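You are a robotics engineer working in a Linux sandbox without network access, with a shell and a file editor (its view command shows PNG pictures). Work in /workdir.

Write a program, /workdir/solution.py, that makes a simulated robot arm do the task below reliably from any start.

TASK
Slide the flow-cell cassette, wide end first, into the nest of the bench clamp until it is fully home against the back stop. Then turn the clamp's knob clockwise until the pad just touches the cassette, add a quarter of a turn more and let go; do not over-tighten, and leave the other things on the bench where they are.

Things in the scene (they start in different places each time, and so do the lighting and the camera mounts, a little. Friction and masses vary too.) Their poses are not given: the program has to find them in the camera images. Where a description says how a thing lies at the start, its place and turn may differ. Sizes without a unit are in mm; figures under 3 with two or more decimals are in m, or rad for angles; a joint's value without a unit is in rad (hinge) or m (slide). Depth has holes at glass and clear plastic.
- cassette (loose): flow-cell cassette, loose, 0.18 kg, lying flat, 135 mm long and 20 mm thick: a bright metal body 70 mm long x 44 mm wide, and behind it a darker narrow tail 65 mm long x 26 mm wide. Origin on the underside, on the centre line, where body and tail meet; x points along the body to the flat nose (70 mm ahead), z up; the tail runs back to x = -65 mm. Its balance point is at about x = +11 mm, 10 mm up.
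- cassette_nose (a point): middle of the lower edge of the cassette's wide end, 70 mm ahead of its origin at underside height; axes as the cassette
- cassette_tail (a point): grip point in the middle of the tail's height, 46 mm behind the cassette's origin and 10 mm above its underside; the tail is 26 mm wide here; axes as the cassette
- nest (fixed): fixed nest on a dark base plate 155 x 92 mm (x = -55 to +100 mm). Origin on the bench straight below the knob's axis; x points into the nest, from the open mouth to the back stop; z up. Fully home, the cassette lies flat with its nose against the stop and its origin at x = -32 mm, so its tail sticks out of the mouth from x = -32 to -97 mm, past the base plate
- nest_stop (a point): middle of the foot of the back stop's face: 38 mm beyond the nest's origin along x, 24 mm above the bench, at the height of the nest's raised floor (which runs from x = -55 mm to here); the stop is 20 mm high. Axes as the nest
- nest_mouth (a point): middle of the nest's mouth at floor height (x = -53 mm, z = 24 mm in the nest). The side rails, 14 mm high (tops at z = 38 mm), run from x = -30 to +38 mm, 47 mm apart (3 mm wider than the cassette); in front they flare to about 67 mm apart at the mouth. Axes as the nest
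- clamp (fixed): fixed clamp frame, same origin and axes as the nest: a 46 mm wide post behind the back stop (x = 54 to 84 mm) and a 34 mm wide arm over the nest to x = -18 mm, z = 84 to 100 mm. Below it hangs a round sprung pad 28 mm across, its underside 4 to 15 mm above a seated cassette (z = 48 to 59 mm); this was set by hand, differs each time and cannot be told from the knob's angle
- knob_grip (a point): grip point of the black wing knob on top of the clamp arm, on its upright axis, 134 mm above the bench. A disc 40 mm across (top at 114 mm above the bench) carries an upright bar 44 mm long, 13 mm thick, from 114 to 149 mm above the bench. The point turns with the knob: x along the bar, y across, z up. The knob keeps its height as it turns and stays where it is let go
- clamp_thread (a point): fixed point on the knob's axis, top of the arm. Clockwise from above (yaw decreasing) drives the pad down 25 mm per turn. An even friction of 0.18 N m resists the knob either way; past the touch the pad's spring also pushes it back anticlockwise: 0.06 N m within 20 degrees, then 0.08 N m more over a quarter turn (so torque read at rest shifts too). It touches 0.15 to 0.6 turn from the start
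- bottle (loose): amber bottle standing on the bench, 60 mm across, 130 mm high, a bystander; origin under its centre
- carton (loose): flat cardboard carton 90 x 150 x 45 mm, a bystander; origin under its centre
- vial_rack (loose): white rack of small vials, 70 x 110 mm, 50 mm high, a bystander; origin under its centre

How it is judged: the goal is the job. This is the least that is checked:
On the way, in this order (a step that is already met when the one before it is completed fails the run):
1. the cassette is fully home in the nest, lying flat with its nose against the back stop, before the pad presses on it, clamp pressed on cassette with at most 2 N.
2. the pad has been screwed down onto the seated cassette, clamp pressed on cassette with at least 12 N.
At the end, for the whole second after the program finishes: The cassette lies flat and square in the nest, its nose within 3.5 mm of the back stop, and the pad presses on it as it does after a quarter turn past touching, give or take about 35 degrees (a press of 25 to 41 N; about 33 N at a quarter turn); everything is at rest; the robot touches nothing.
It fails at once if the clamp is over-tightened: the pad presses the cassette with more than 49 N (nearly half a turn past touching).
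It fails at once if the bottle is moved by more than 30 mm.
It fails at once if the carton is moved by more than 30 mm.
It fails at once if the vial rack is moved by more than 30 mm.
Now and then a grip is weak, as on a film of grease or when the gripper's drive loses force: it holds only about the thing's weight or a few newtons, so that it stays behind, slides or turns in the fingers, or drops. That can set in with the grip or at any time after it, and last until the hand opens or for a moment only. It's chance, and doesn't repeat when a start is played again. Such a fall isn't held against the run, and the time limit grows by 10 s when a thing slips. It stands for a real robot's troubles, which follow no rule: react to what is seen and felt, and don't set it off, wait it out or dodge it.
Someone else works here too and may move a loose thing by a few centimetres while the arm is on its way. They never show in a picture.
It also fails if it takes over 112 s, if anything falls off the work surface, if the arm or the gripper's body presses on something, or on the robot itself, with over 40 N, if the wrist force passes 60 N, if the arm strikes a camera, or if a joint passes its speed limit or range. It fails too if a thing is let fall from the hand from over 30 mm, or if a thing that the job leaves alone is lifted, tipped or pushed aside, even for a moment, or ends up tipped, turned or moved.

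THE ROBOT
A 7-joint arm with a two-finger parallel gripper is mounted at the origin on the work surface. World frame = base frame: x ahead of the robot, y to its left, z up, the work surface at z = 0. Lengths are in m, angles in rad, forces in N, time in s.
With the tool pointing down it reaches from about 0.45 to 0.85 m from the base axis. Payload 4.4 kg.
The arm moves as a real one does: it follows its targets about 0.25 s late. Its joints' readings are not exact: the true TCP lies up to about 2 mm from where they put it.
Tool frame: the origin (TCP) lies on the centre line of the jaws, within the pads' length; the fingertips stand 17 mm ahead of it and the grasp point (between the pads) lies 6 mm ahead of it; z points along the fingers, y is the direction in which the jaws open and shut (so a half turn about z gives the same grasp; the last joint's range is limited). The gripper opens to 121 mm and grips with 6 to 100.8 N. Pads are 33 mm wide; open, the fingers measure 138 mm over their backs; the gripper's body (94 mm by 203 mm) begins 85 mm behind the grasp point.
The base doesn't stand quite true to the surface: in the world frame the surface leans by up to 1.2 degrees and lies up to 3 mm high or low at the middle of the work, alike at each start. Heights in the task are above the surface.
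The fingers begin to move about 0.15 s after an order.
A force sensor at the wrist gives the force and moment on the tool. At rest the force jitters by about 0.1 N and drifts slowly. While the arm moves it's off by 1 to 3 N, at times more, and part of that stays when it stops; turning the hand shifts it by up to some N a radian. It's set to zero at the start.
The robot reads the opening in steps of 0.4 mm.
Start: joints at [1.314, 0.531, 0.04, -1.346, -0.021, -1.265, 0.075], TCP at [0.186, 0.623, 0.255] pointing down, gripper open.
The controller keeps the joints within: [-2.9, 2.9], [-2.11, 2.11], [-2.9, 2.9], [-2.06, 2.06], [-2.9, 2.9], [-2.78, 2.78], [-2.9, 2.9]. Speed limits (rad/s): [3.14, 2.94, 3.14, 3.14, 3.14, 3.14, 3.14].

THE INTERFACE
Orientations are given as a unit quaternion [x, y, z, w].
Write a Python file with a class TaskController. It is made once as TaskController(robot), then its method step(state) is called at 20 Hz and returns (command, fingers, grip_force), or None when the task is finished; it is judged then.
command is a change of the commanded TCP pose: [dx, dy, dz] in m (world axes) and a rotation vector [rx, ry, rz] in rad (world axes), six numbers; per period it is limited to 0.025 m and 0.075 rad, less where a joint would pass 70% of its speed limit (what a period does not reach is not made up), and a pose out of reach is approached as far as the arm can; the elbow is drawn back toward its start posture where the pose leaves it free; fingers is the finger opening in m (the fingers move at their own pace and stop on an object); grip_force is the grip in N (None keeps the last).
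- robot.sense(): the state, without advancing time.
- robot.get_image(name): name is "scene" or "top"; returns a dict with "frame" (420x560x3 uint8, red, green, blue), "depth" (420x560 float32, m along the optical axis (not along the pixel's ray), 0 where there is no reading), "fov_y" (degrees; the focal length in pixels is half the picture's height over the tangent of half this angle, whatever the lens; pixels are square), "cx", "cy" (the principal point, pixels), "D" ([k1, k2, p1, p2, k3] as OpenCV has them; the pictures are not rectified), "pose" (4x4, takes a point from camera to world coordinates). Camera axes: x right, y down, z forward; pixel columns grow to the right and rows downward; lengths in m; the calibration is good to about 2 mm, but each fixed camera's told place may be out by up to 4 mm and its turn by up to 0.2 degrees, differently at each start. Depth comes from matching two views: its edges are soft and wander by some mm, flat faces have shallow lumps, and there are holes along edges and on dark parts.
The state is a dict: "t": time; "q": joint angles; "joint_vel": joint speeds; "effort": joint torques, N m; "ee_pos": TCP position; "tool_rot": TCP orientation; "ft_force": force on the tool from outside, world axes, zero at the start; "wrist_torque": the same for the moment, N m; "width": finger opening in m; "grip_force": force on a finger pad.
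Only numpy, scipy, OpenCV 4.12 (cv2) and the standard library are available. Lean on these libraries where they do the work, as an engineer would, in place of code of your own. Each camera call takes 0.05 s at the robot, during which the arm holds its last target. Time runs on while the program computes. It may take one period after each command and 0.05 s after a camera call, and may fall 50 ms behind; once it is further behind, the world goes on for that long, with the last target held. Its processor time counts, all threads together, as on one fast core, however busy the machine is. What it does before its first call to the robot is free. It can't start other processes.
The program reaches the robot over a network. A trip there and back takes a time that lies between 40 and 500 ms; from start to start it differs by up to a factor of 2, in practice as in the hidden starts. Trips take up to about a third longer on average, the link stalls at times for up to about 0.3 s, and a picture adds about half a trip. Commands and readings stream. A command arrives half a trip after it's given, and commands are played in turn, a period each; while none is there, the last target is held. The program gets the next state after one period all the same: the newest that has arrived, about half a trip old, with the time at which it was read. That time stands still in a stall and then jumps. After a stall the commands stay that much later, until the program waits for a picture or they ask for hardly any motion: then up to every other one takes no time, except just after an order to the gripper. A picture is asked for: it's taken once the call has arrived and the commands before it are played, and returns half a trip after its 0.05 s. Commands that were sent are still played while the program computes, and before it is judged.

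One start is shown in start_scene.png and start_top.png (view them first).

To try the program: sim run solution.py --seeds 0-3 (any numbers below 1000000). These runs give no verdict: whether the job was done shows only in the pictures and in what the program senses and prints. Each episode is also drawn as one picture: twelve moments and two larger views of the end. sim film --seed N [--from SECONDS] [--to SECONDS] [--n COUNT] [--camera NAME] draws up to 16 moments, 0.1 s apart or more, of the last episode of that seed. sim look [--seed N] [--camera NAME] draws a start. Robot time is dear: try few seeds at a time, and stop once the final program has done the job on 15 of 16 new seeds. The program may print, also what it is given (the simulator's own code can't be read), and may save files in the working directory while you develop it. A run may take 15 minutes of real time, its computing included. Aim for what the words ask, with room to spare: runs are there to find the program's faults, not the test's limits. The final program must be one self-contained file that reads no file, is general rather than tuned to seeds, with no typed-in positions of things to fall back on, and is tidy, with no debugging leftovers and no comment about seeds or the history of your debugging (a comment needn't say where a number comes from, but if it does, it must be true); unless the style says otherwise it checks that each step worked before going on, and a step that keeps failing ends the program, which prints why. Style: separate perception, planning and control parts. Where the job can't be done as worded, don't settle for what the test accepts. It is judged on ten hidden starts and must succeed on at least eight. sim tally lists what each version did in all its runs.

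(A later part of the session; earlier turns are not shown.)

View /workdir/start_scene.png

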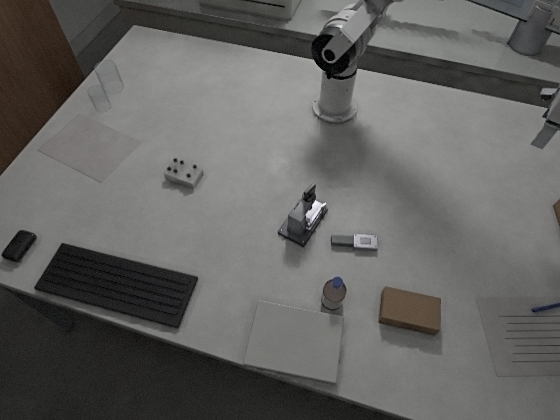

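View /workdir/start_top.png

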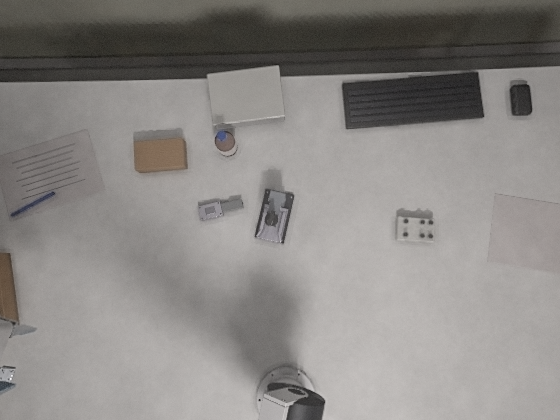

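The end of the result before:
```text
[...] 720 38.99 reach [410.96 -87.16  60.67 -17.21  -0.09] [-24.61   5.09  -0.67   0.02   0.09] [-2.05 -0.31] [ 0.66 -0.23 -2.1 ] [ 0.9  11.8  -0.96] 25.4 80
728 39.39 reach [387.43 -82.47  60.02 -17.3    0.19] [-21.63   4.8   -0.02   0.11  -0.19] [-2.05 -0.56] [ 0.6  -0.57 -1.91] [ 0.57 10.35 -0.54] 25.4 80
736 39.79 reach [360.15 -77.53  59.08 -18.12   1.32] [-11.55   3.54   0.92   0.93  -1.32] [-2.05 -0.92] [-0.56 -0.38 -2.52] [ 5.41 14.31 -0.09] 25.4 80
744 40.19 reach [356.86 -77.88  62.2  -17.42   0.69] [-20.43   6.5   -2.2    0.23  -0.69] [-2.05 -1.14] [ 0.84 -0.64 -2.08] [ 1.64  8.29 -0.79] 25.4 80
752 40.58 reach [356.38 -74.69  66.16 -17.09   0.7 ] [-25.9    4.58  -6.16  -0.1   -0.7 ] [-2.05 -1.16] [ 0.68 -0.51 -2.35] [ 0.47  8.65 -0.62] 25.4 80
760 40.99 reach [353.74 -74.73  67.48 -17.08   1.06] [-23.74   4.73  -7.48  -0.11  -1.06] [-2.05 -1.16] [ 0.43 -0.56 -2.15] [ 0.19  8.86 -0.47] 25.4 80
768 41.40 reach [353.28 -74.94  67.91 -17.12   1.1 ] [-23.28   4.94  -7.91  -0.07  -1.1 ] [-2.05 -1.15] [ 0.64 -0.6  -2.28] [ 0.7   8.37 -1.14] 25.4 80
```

```bash
cd /workdir; cat > an2.py <<'E'
import pickle,numpy as np
from scipy.spatial.transform import Rotation as R
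from scipy.optimize import least_squares
np.set_printoptions(precision=3,suppress=True,linewidth=220)
L=pickle.load(open('probe.pkl','rb'))['log']
for l in L[:240:24]+L[690::6]: print(l['q'],np.hypot(*l['now'][:2]).round(3),l['joint_vel'])
L=L[::4];Q=np.array([l['q'] for l in L]);P=np.array([l['ee_pos'] for l in L]);Rm=R.from_quat([l['tool_rot'] for l in L])
def fk(p,Q):
    Rr=R.identity(len(Q));X=np.zeros((len(Q),3))
    ax=[[0,0,1],[0,1,0],[0,0,1],[0,-1,0],[0,0,1],[0,-1,0],[0,0,1]]
    off=[[0,0,0],[p[5],0,p[0]],[0,0,0],[p[6],0,p[1]],[0,0,0],[p[7],0,p[2]],[p[4],0,p[3]]]
    for i in range(7):
        X=X+Rr.apply(off[i]);Rr=Rr*R.from_rotvec(Q[:,i:i+1]*np.array(ax[i]))
    return X,Rr
r=least_squares(lambda p:(fk(p,Q)[0]-P).ravel(),[.35,.4,.4,.3,0,0,0,0]);print(r.x,abs(r.fun).max())
print((fk(r.x,Q)[1].inv()*Rm).as_rotvec()[::30])
E
python3 an2.py
```

View /workdir/pics/film_9_0.png

```text
[ 1.314  0.532  0.04  -1.346 -0.021 -1.265  0.075] 0.648 [-0.001 -0.    -0.001  0.     0.    -0.     0.   ]
[ 1.221  0.486 -0.051 -1.55   0.025 -1.105  0.085] 0.596 [-0.242 -0.048 -0.186 -0.384  0.097  0.331  0.001]
[ 0.757  0.597 -0.194 -1.784  0.151 -0.773 -0.001] 0.55 [-0.323  0.139 -0.008 -0.     0.054  0.117 -0.044]
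[ 0.646  0.632 -0.162 -1.779  0.137 -0.739  0.013] 0.559 [-0.021 -0.009  0.03  -0.008 -0.027  0.004  0.024]
[ 0.698  0.652 -0.241 -1.763  0.208 -0.745  0.413] 0.559 [ 0.121  0.054 -0.185  0.042  0.168 -0.024  0.777]
[ 0.834  0.728 -0.46  -1.712  0.408 -0.791  1.525] 0.559 [ 0.065  0.045 -0.11   0.027  0.101 -0.033  0.841]
[ 0.815  0.715 -0.422 -1.718  0.366 -0.783  2.023] 0.559 [-0.066 -0.043  0.113 -0.028 -0.113  0.031  0.101]
[ 0.724  0.662 -0.271 -1.757  0.221 -0.748  1.996] 0.559 [-0.136 -0.067  0.213 -0.058 -0.198  0.043 -0.384]
[ 0.501  0.583  0.053 -1.842 -0.056 -0.712  1.101] 0.559 [-0.195 -0.046  0.268 -0.065 -0.212  0.005 -0.928]
[ 0.388  0.562  0.207 -1.878 -0.172 -0.716  0.317] 0.559 [ 0.032 -0.    -0.05   0.007  0.045 -0.011 -0.194]
[ 0.112  0.572 -0.336 -1.954  0.295 -0.654 -0.107] 0.478 [ 0.009 -0.017 -0.008 -0.035  0.006  0.021 -0.007]
[ 0.118  0.565 -0.339 -1.969  0.298 -0.646 -0.111] 0.472 [ 0.025 -0.026 -0.018 -0.061  0.015  0.032 -0.016]
[ 0.127  0.556 -0.347 -1.99   0.305 -0.636 -0.118] 0.463 [ 0.042 -0.032 -0.039 -0.082  0.035  0.04  -0.035]
[ 0.145  0.548 -0.365 -2.015  0.322 -0.624 -0.134] 0.452 [ 0.087 -0.02  -0.101 -0.087  0.096  0.036 -0.094]
[ 0.192  0.55  -0.426 -2.038  0.381 -0.619 -0.191] 0.437 [ 0.226  0.054 -0.307 -0.053  0.3   -0.    -0.287]
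[ 0.281  0.584 -0.554 -2.048  0.509 -0.635 -0.315] 0.42 [ 0.339  0.164 -0.507 -0.019  0.517 -0.107 -0.499]
[ 0.383  0.647 -0.716 -2.052  0.678 -0.683 -0.478] 0.403 [ 0.369  0.292 -0.638 -0.008  0.663 -0.244 -0.648]
[ 0.492  0.77  -0.935 -2.053  0.902 -0.798 -0.7  ] 0.385 [ 0.343  0.577 -0.858  0.     0.848 -0.584 -0.845]
[ 0.563  1.084 -1.297 -2.053  1.211 -1.138 -1.013] 0.364 [ 0.042  1.159 -1.124 -0.     0.803 -1.21  -0.831]
[ 0.565  1.259 -1.47  -2.053  1.328 -1.337 -1.14 ] 0.365 [-0.     0.17  -0.204 -0.     0.11  -0.257 -0.145]
[ 0.563  1.276 -1.496 -2.053  1.336 -1.373 -1.157] 0.365 [-0.006  0.016 -0.034  0.    -0.001 -0.047 -0.013]
[ 0.563  1.279 -1.502 -2.053  1.331 -1.38  -1.158] 0.362 [-0.     0.003 -0.009  0.    -0.018 -0.011  0.   ]
[ 0.563  1.279 -1.503 -2.053  1.328 -1.382 -1.157] 0.361 [-0.    -0.007 -0.001  0.    -0.017 -0.001  0.013]
[ 0.564  1.274 -1.5   -2.053  1.325 -1.376 -1.155] 0.361 [ 0.005 -0.007  0.008  0.    -0.003  0.008  0.003]
[ 0.565  1.273 -1.499 -2.053  1.324 -1.375 -1.154] 0.361 [ 0.002 -0.001  0.002 -0.    -0.     0.001  0.   ]
[ 3.113  0.407  0.404  3.172 -0.004  0.054 -0.083 -0.068] 0.06237139210571352
[[-0.     0.     3.142]
 [-0.    -0.     3.142]
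 [ 0.    -0.     3.142]
 [ 0.     0.     3.142]
 [-0.    -0.     3.142]
 [-0.    -0.     3.142]
 [-0.    -0.     3.142]]
```

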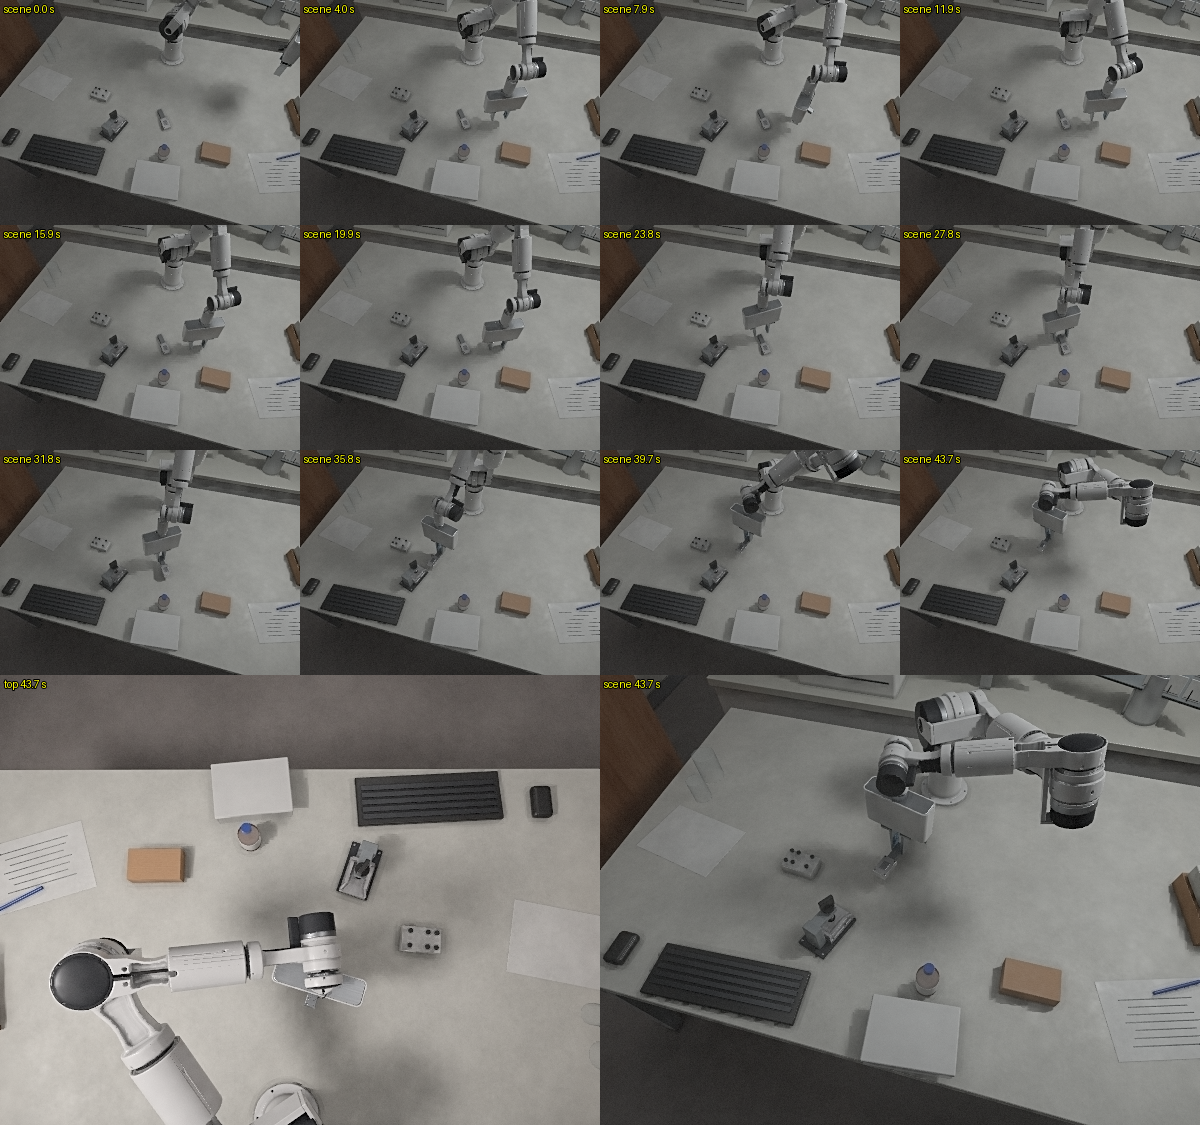

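```bash
cd /workdir; cat > an2.py <<'E'
import pickle,numpy as np
from scipy.spatial.transform import Rotation as R
np.set_printoptions(precision=4,suppress=True,linewidth=220)
L=pickle.load(open('probe.pkl','rb'))['log']
Q=np.array([l['q'] for l in L]);P=np.array([l['ee_pos'] for l in L]);Rm=R.from_quat([l['tool_rot'] for l in L])
ax=[[0,0,1],[0,1,0],[0,0,1],[0,-1,0],[0,0,1],[0,-1,0],[0,0,1]]
Rr=R.identity(len(Q));A=[Rr.as_matrix()]
for i in range(7):
    Rr=Rr*R.from_rotvec(Q[:,i:i+1]*np.array(ax[i]));A.append(Rr.as_matrix())
print((Rr.inv()*Rm).as_rotvec()[::100])
A=np.concatenate(A,2).reshape(-1,24)
x=np.linalg.lstsq(A,P.ravel(),rcond=1e-6)[0];print(x.reshape(8,3),abs(A@x-P.ravel()).max())
E
python3 an2.py; sim look --seed 8;  sim look --seed 9 --camera top
```

```text
[[-0.      0.      3.1416]
 [ 0.     -0.      3.1416]
 [-0.      0.      3.1416]
 [-0.      0.      3.1416]
 [ 0.     -0.      3.1416]
 [-0.     -0.      3.1416]
 [-0.     -0.      3.1416]
 [ 0.     -0.      3.1416]]
[[-0.      0.      0.1435]
 [ 0.      0.0413  0.1435]
 [ 0.      0.0413  0.2605]
 [ 0.     -0.0352  0.2605]
 [-0.     -0.0352  0.2   ]
 [ 0.     -0.0252  0.2   ]
 [-0.     -0.0252  0.1794]
 [-0.      0.      0.1794]] 9.43689570931383e-16
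picture: /workdir/pics/look_1.png
picture: /workdir/pics/look_2.png
```

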